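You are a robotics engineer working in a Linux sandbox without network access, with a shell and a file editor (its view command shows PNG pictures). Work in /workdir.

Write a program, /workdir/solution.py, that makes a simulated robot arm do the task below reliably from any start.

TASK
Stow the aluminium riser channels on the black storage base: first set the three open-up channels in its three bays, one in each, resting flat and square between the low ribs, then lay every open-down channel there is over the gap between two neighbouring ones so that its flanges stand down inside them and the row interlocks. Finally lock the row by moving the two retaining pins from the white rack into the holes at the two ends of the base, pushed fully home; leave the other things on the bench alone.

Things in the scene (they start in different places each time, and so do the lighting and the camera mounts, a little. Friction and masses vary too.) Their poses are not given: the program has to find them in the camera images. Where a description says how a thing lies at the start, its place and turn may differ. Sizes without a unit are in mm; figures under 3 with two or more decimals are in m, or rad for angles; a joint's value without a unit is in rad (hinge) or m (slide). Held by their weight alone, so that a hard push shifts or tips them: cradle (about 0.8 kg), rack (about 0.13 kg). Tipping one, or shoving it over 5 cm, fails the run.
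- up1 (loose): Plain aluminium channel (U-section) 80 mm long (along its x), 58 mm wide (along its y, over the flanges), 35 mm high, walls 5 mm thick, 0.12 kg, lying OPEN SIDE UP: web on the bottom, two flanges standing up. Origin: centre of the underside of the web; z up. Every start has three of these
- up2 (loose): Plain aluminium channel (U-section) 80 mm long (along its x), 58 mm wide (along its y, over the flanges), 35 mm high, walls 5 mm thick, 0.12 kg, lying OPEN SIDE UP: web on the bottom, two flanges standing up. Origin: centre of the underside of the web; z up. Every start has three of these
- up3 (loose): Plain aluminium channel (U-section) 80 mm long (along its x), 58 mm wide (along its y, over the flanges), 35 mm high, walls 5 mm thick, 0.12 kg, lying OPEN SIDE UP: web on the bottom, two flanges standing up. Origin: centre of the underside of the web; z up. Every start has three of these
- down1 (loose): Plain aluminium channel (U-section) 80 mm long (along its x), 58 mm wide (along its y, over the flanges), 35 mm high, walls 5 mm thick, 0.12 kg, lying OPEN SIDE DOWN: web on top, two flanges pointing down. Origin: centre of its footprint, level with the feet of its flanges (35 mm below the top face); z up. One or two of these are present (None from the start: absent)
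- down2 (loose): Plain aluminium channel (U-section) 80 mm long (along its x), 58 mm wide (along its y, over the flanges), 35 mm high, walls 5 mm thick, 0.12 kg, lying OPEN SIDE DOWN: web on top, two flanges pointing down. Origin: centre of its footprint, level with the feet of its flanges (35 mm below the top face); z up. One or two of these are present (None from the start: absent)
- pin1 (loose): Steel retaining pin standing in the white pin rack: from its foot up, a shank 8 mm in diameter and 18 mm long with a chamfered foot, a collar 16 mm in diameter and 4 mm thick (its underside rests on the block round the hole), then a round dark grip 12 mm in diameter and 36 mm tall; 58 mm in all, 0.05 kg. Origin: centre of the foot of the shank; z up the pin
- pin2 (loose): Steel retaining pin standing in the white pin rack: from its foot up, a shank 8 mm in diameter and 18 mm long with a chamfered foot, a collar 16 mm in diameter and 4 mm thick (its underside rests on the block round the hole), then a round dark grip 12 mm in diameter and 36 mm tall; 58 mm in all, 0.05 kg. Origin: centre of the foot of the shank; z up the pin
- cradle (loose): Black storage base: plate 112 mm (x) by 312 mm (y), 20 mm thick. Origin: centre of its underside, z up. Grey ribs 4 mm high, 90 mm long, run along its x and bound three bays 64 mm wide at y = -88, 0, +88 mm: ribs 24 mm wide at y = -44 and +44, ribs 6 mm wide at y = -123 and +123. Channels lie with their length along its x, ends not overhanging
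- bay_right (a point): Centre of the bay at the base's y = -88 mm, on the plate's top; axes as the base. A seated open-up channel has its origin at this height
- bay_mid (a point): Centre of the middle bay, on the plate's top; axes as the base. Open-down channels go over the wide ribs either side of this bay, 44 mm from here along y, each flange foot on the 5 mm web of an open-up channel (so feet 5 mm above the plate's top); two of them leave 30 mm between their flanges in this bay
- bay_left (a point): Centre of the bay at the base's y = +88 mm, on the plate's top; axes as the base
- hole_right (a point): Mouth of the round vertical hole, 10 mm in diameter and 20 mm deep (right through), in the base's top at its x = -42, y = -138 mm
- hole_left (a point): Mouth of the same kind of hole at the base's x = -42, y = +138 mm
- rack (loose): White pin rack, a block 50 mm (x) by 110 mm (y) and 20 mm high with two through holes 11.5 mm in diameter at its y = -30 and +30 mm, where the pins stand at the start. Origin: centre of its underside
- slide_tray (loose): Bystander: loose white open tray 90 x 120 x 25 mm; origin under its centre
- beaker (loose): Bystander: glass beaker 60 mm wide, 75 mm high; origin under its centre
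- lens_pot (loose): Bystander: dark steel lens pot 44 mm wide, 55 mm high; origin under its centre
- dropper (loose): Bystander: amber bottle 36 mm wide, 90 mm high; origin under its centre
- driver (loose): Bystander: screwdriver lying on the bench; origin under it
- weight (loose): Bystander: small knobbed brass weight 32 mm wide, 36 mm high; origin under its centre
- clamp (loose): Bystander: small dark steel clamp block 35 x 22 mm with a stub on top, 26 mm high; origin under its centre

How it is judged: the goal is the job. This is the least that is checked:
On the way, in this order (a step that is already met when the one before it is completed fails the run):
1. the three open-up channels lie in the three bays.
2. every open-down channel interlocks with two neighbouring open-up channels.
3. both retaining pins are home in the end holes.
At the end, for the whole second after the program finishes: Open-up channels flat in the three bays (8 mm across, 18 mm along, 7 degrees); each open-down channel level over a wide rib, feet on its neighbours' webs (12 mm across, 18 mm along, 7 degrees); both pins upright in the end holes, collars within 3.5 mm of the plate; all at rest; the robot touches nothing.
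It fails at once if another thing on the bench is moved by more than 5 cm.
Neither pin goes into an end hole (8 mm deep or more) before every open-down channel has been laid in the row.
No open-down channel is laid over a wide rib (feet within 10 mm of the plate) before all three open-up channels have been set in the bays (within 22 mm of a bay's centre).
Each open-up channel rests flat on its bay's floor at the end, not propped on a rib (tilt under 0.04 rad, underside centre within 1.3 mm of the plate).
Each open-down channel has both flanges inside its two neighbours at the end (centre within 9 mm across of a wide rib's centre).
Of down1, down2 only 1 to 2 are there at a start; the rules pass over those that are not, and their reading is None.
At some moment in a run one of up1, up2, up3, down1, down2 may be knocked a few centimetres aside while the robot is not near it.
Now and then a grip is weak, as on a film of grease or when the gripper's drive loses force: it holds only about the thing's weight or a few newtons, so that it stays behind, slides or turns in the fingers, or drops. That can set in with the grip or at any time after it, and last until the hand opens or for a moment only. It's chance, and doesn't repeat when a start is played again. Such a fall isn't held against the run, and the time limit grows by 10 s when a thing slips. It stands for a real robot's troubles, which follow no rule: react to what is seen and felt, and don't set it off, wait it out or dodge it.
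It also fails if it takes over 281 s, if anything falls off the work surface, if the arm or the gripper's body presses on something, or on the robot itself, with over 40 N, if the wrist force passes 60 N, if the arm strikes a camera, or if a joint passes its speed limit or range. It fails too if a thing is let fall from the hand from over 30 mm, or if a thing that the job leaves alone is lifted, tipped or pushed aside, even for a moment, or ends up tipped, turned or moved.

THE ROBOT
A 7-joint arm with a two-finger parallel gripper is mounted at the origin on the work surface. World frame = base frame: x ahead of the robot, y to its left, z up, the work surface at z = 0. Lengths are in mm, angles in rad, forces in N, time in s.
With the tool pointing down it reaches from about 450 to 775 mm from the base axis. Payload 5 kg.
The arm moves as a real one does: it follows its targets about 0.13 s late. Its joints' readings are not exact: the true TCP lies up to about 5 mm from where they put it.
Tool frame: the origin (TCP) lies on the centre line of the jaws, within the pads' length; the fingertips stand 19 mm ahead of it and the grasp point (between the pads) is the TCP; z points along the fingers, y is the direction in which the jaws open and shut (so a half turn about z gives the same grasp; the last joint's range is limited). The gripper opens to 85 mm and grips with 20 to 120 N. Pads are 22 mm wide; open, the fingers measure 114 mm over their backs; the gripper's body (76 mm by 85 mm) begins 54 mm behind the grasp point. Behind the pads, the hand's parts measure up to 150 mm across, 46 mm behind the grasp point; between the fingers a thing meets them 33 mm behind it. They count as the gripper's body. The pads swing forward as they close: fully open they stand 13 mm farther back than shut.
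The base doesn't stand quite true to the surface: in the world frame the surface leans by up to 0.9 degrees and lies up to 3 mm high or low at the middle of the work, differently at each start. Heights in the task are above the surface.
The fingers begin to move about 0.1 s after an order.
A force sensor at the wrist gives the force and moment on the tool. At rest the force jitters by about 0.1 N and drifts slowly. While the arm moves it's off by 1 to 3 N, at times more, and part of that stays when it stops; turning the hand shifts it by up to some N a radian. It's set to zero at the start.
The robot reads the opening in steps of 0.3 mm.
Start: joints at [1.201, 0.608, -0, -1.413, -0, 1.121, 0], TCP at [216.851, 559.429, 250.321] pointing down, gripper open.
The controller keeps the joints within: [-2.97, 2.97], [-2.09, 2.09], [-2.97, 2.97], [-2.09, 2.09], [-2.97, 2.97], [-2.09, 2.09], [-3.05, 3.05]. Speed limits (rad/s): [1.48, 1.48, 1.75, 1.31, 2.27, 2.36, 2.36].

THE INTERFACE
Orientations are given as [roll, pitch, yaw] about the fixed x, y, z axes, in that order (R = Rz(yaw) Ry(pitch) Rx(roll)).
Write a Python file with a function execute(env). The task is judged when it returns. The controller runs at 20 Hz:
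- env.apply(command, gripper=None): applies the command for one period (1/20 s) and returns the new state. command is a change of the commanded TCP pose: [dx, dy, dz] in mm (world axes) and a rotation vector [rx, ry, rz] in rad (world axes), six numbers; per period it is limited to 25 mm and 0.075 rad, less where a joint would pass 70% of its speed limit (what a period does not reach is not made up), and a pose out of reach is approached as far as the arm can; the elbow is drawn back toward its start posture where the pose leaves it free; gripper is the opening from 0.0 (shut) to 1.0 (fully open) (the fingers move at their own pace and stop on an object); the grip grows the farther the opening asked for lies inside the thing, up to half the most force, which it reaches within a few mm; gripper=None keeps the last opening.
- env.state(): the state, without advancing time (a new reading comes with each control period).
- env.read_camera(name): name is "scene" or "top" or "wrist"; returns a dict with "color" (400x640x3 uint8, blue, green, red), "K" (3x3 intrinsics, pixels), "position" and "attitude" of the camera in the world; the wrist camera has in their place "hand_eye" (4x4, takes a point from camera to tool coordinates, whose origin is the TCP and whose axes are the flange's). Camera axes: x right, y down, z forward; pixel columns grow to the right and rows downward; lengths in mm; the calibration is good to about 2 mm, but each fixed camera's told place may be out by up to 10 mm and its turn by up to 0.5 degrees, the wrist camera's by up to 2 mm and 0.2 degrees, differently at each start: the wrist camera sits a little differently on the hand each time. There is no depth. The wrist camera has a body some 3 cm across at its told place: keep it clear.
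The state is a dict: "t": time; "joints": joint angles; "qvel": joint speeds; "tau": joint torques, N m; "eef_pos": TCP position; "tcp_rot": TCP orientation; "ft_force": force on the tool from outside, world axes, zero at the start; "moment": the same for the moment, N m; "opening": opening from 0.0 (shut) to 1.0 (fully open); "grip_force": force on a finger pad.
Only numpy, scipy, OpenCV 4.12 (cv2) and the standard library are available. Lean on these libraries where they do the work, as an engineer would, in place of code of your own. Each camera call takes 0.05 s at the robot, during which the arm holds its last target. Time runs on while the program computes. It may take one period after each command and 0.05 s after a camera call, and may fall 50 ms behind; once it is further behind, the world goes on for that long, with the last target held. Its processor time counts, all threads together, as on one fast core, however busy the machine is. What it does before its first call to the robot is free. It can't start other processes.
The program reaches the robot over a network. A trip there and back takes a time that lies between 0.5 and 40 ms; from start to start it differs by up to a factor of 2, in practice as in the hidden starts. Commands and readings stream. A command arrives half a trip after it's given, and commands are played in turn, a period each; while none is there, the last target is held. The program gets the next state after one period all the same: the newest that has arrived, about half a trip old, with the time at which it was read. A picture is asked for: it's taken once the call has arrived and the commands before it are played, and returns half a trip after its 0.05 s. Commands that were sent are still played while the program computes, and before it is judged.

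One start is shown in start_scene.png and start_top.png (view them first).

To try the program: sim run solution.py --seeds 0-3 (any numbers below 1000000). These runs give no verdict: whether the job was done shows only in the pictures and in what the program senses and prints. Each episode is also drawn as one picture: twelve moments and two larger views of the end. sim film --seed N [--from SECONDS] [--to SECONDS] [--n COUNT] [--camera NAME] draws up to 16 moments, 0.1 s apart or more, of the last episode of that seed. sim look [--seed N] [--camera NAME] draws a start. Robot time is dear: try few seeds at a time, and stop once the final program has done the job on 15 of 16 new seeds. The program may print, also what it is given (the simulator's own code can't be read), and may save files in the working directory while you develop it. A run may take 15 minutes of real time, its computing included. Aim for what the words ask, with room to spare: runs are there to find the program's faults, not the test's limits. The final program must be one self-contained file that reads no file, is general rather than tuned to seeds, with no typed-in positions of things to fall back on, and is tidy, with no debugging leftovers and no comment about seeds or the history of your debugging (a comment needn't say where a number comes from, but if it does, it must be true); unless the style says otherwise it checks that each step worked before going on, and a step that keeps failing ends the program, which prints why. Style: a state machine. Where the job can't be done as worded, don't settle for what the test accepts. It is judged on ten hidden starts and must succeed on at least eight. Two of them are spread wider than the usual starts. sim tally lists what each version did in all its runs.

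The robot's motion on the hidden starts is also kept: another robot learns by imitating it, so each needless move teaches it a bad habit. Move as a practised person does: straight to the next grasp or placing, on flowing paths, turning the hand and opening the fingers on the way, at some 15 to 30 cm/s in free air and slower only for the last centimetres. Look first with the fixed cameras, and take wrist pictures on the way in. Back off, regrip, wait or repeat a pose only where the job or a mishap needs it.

View /workdir/start_scene.png

View /workdir/start_top.png

```bash
cd /workdir; ls -la; sim --help; nproc; python3 -V; python3 -c "import scipy,numpy;print(scipy.__version__,numpy.__version__)"
```

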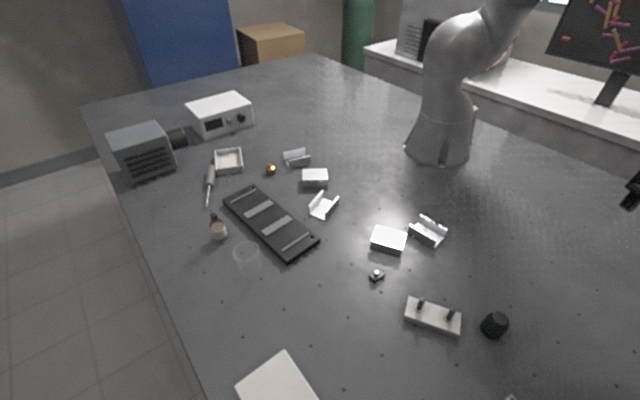

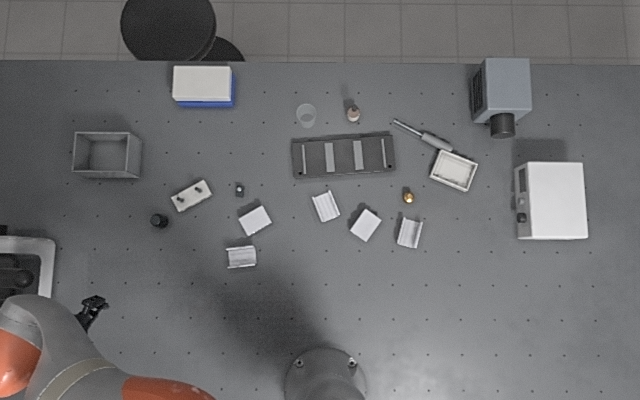

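```text
total 668
drwxr-xr-x  3 agent agent   4096 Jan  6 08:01 .
drwxr-xr-x 23 root  root    4096 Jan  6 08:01 ..
drwxr-xr-x  2 agent agent   4096 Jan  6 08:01 pics
-rw-r--r--  1 agent agent 328746 Jan  1  1970 start_scene.png
-rw-r--r--  1 agent agent 336622 Jan  1  1970 start_top.png
usage: sim [-h] {run,look,film,tally} ...

positional arguments:
  {run,look,film,tally}

options:
  -h, --help            show this help message and exit
4
Python 3.13.15
1.16.1 2.3.5
```

```bash
cd /workdir; for c in run look film tally; do sim $c --help; done; ls pics
cat > probe.py <<'E'
import numpy as np, cv2, pickle, time
def execute(env):
    s=env.state(); print(s)
    d={'s':s}
    for n in ['top','scene','wrist']:
        c=env.read_camera(n); d[n]=c
        print(n,{k:v for k,v in c.items() if k!='color'})
    import os
    os.makedirs('data',exist_ok=True)
    pickle.dump(d,open('data/p_%d.pkl'%(time.time()*1000),'wb'))
E
sim run probe.py --seeds 0
```

```text
usage: sim run [-h] [--seeds SEEDS] [--film] program

positional arguments:
  program

options:
  -h, --help     show this help message and exit
  --seeds SEEDS
  --film
usage: sim look [-h] [--seed SEED] [--camera CAMERA]

options:
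  -h, --help       show this help message and exit
  --seed SEED
  --camera CAMERA
usage: sim film [-h] [--seed SEED] [--from START] [--to STOP] [--n N]
                [--camera CAMERA]

options:
  -h, --help       show this help message and exit
  --seed SEED
  --from START
  --to STOP
  --n N
  --camera CAMERA
usage: sim tally [-h] [program]

positional arguments:
  program

options:
  -h, --help  show this help message and exit
seed 0: ran (1.47 s)
  peaks (forces smoothed over 0.04 s; joint_speed as a share of its limit): {'wrist_N': 0.03, 'joint_speed': 0.0}
  printed:
    {'t': 0.0, 'joints': array([ 1.20099469e+00,  6.07797210e-01,  1.01483643e-05, -1.41319762e+00,
            1.74340398e-08,  1.12058694e+00,  9.98260813e-06]), 'qvel': array([-0.00395525, -0.0016595 , -0.00333429, -0.00023128,  0.00167322,
            0.005796  ,  0.00059373]), 'tau': array([-2.14961201e-01, -5.85322823e+01, -6.48101093e-01,  2.37151105e+01,
           -6.50299405e-01,  3.46881252e-02,  6.20231151e-03]), 'eef_pos': array([216.85042802, 559.43474603, 250.3236275 ]), 'tcp_rot': array([-3.14158684e+00, -1.08889318e-05,  1.20099303e+00]), 'ft_force': array([0., 0., 0.]), 'moment': array([-0.00263328, -0.0017033 , -0.00396087]), 'grip_force': 0.0, 'opening': 1.001592505854801}
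    top {'K': array([[439.87183782,   0.        , 323.13920565],
           [  0.        , 439.87183782, 195.31036399],
           [  0.        ,   0.        ,   1.        ]]), 'position': array([ 375.16885194,    6.91972187, 1344.82747331]), 'attitude': array([-2.98571825,  0.00730027, -1.58095651])}
    scene {'K': array([[310.42885375,   0.        , 319.28354699],
           [  0.        , 310.42885375, 204.1447835 ],
           [  0.        ,   0.        ,   1.        ]]), 'position': array([940.55707607, 525.94870427, 669.69375648]), 'attitude': array([-2.35881665, -0.01630651,  2.50478671])}
    wrist {'K': array([[382.06530534,   0.        , 321.59145715],
           [  0.        , 382.06530534, 200.01897638],
           [  0.        ,   0.        ,   1.        ]]), 'hand_eye': array([[ 5.47700180e-04, -9.58653053e-01, -2.84576920e-01,
             7.21802803e+01],
           [ 9.99999581e-01,  3.16170567e-04,  8.59528844e-04,
             8.08849968e+00],
           [-7.34015104e-04, -2.84577272e-01,  9.58652824e-01,
            -1.24264556e+02],
           [ 0.00000000e+00,  0.00000000e+00,  0.00000000e+00,
             1.00000000e+00]])}
1 run
```

```bash
cd /workdir; ls data pics; for s in 1 2 3 4 5 6 7 8 9 10 11 12; do sim look --seed $s --camera top; done; ls pics
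```

```text
data:
p_1799222546899.pkl

pics:
picture: /workdir/pics/look_1.png
picture: /workdir/pics/look_2.png
picture: /workdir/pics/look_3.png
picture: /workdir/pics/look_4.png
picture: /workdir/pics/look_5.png
picture: /workdir/pics/look_6.png
picture: /workdir/pics/look_7.png
picture: /workdir/pics/look_8.png
picture: /workdir/pics/look_9.png
picture: /workdir/pics/look_10.png
picture: /workdir/pics/look_11.png
picture: /workdir/pics/look_12.png
look_1.png
look_10.png
look_11.png
look_12.png
look_2.png
look_3.png
look_4.png
look_5.png
look_6.png
look_7.png
look_8.png
look_9.png
```

```bash
cd /workdir; python3 -c "
import cv2,numpy as np
im=[cv2.imread(f'pics/look_{i}.png') for i in range(1,13)]
print(im[0].shape)
cv2.imwrite('m1.png',np.vstack([np.hstack(im[i:i+2]) for i in (0,2,4)]))
cv2.imwrite('m2.png',np.vstack([np.hstack(im[i:i+2]) for i in (6,8,10)]))
import pickle,glob
d=pickle.load(open(glob.glob('data/*')[0],'rb'))
cv2.imwrite('w.png',np.vstack([cv2.resize(d['wrist']['color'],None,fx=2,fy=2),cv2.resize(d['top']['color'][80:280,130:450],None,fx=4,fy=4,interpolation=cv2.INTER_CUBIC)]))
"
```

View /workdir/m1.png

View /workdir/m2.png

View /workdir/w.png

```text
(400, 640, 3)
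```

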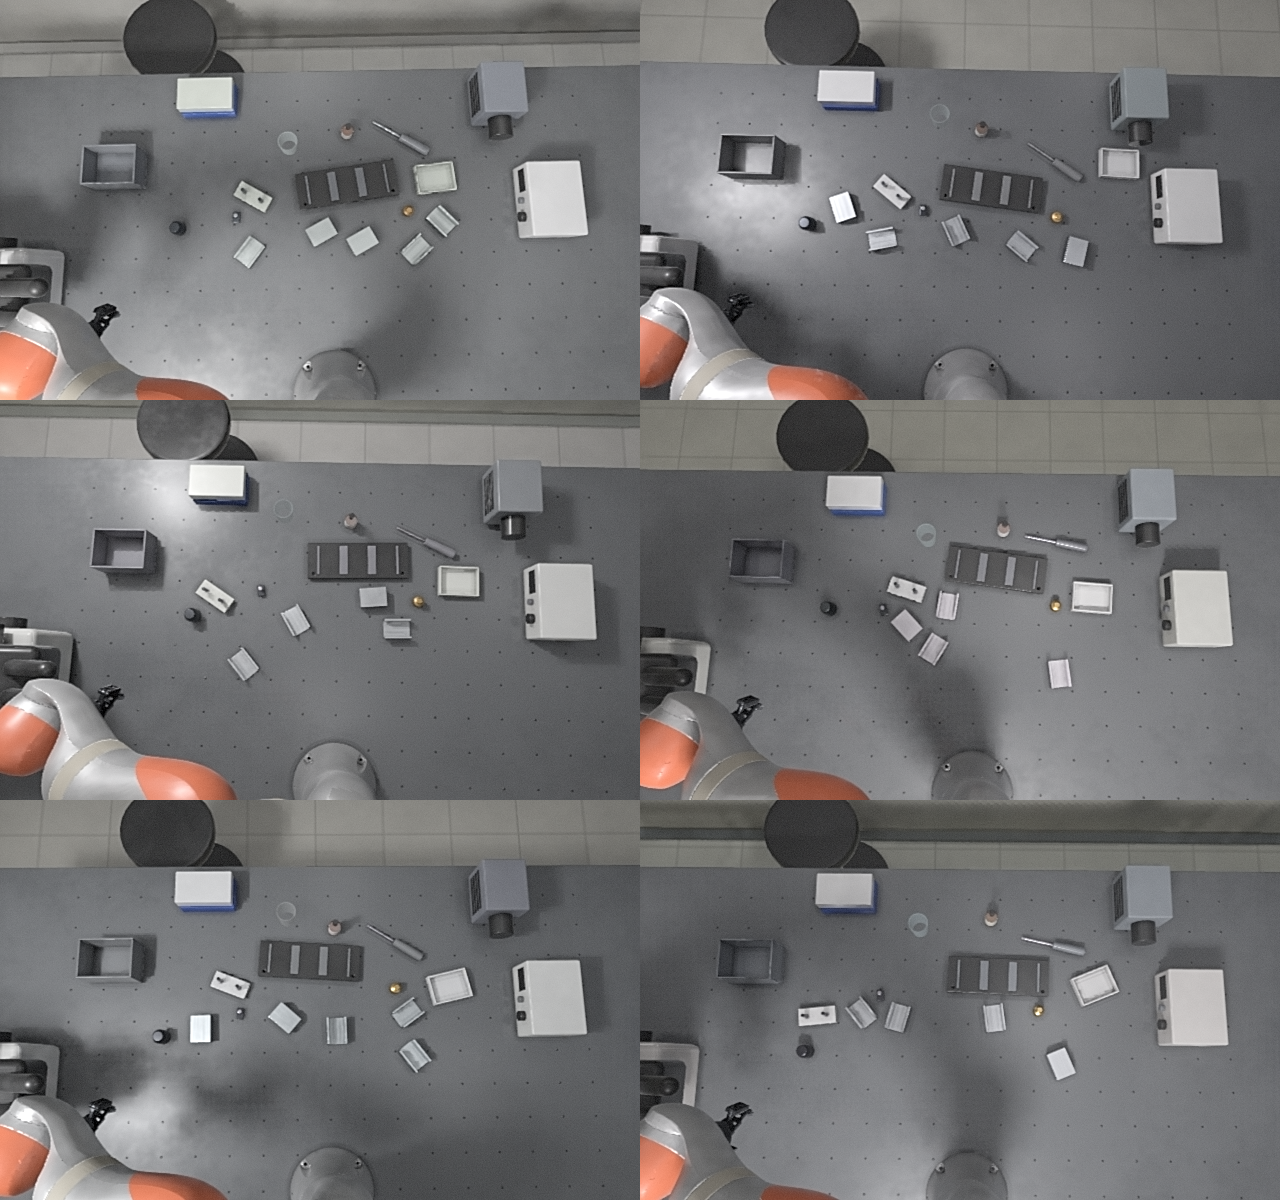

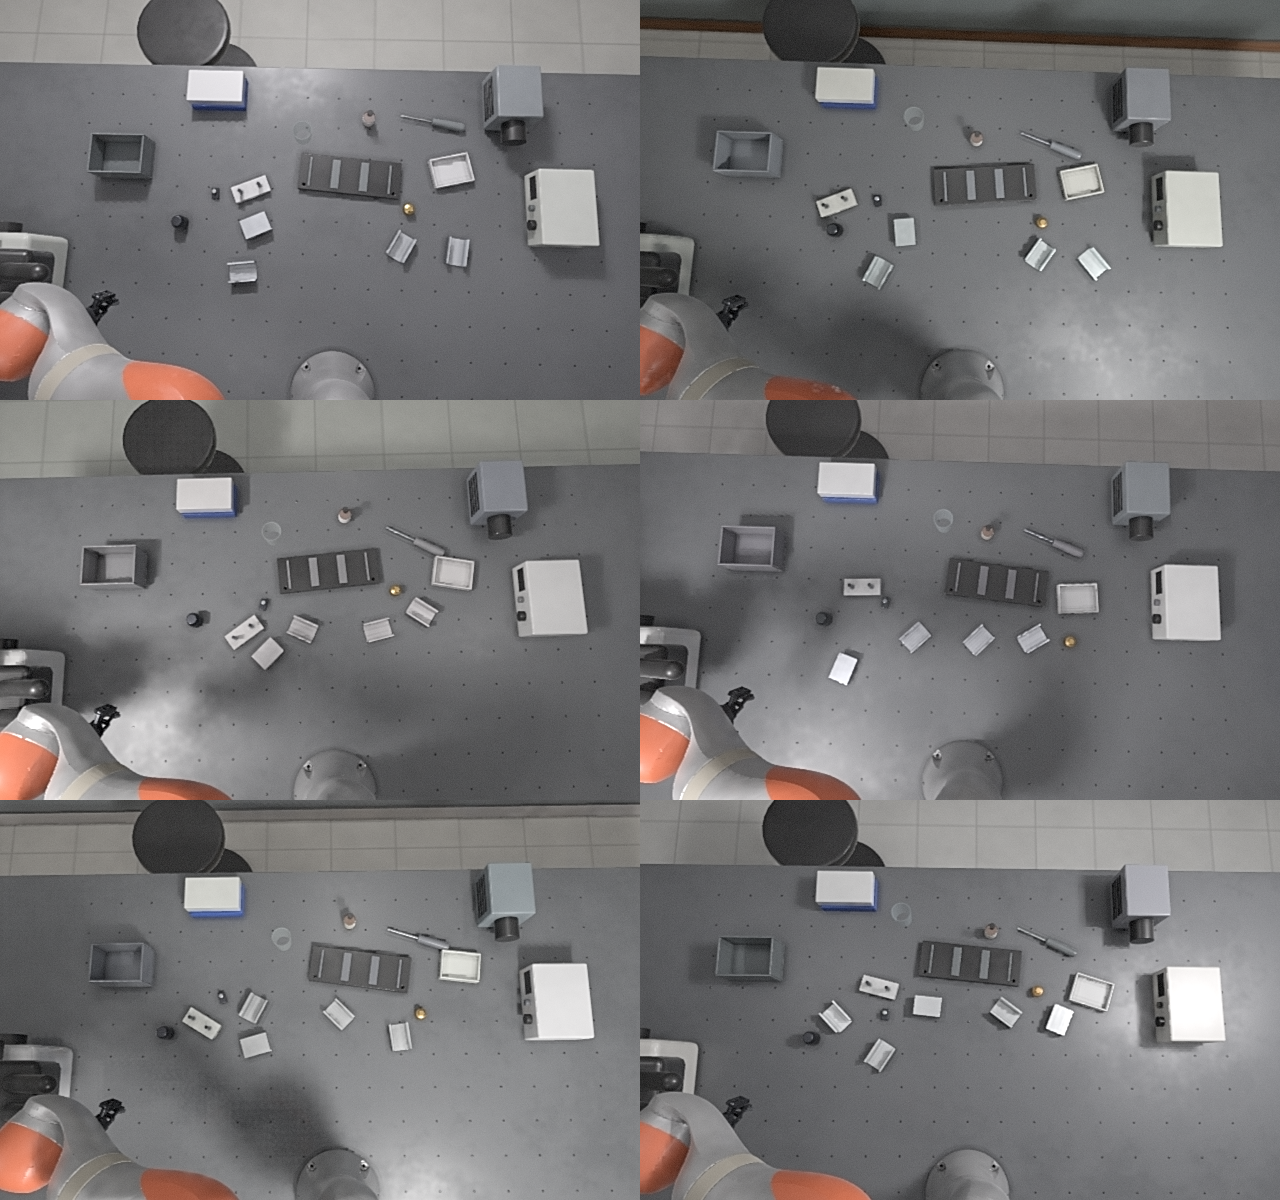

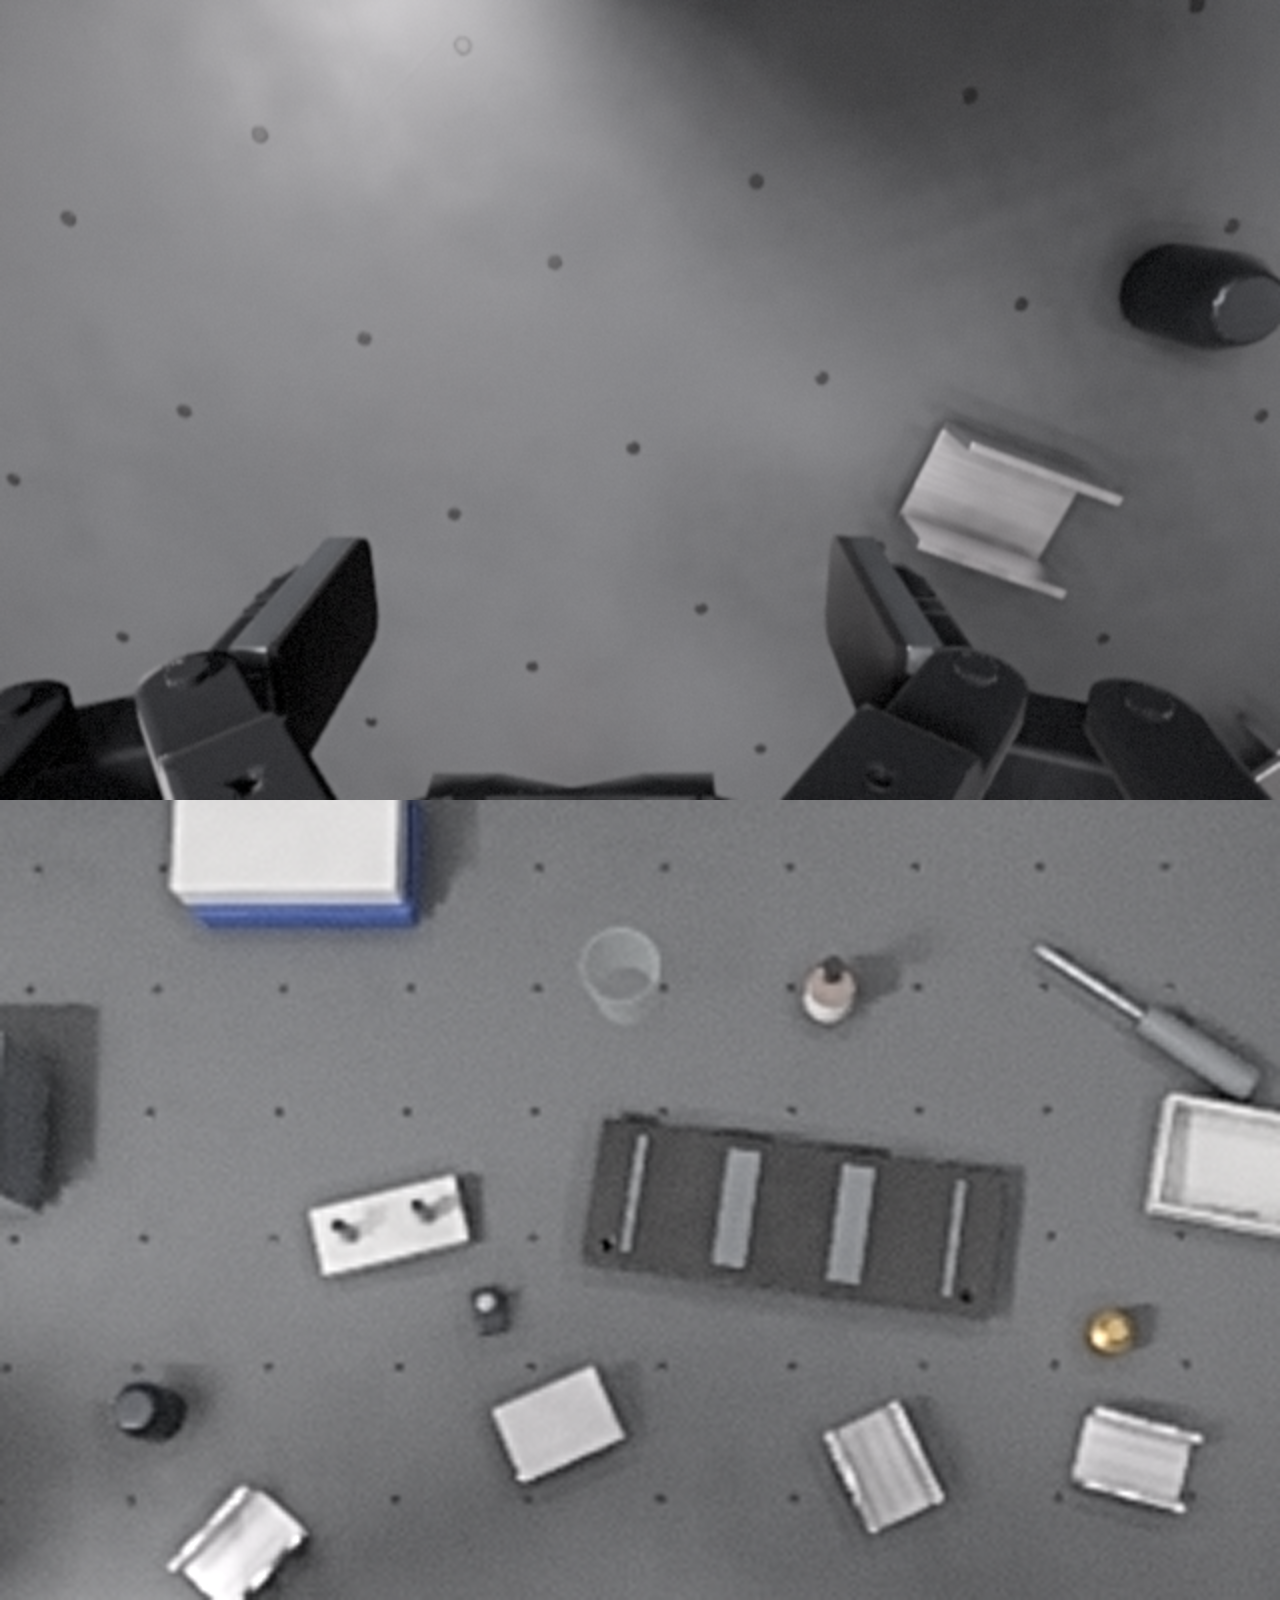

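```bash
cd /workdir; rm data/*; cat > probe.py <<'E'
import pickle, time
def execute(env):
    d={'s':env.state()}
    for n in ['top','scene','wrist']:
        d[n]=env.read_camera(n)
    f='data/p_%d.pkl'%(time.time_ns())
    pickle.dump(d,open(f,'wb')); print(f)
E
sim run probe.py --seeds 0-19 > probe.log; python3 - <<'E'
import re,os
t=open('probe.log').read()
for s,f in re.findall(r'seed (\d+):.*?(data/p_\d+.pkl)',t,re.S): os.rename(f,f'data/start_{s}.pkl')
E
ls data; python3 -c "
import cv2,numpy as np,pickle
im=[cv2.resize(pickle.load(open(f'data/start_{i}.pkl','rb'))['scene']['color'][110:370,170:550],None,fx=1.7,fy=1.7,interpolation=cv2.INTER_CUBIC) for i in range(1,10)]
cv2.imwrite('m1.png',np.vstack([np.hstack(im[i:i+3]) for i in (0,3,6)]))"
```

View /workdir/m1.png

```text
start_0.pkl
start_1.pkl
start_10.pkl
start_11.pkl
start_12.pkl
start_13.pkl
start_14.pkl
start_15.pkl
start_16.pkl
start_17.pkl
start_18.pkl
start_19.pkl
start_2.pkl
start_3.pkl
start_4.pkl
start_5.pkl
start_6.pkl
start_7.pkl
start_8.pkl
start_9.pkl
```

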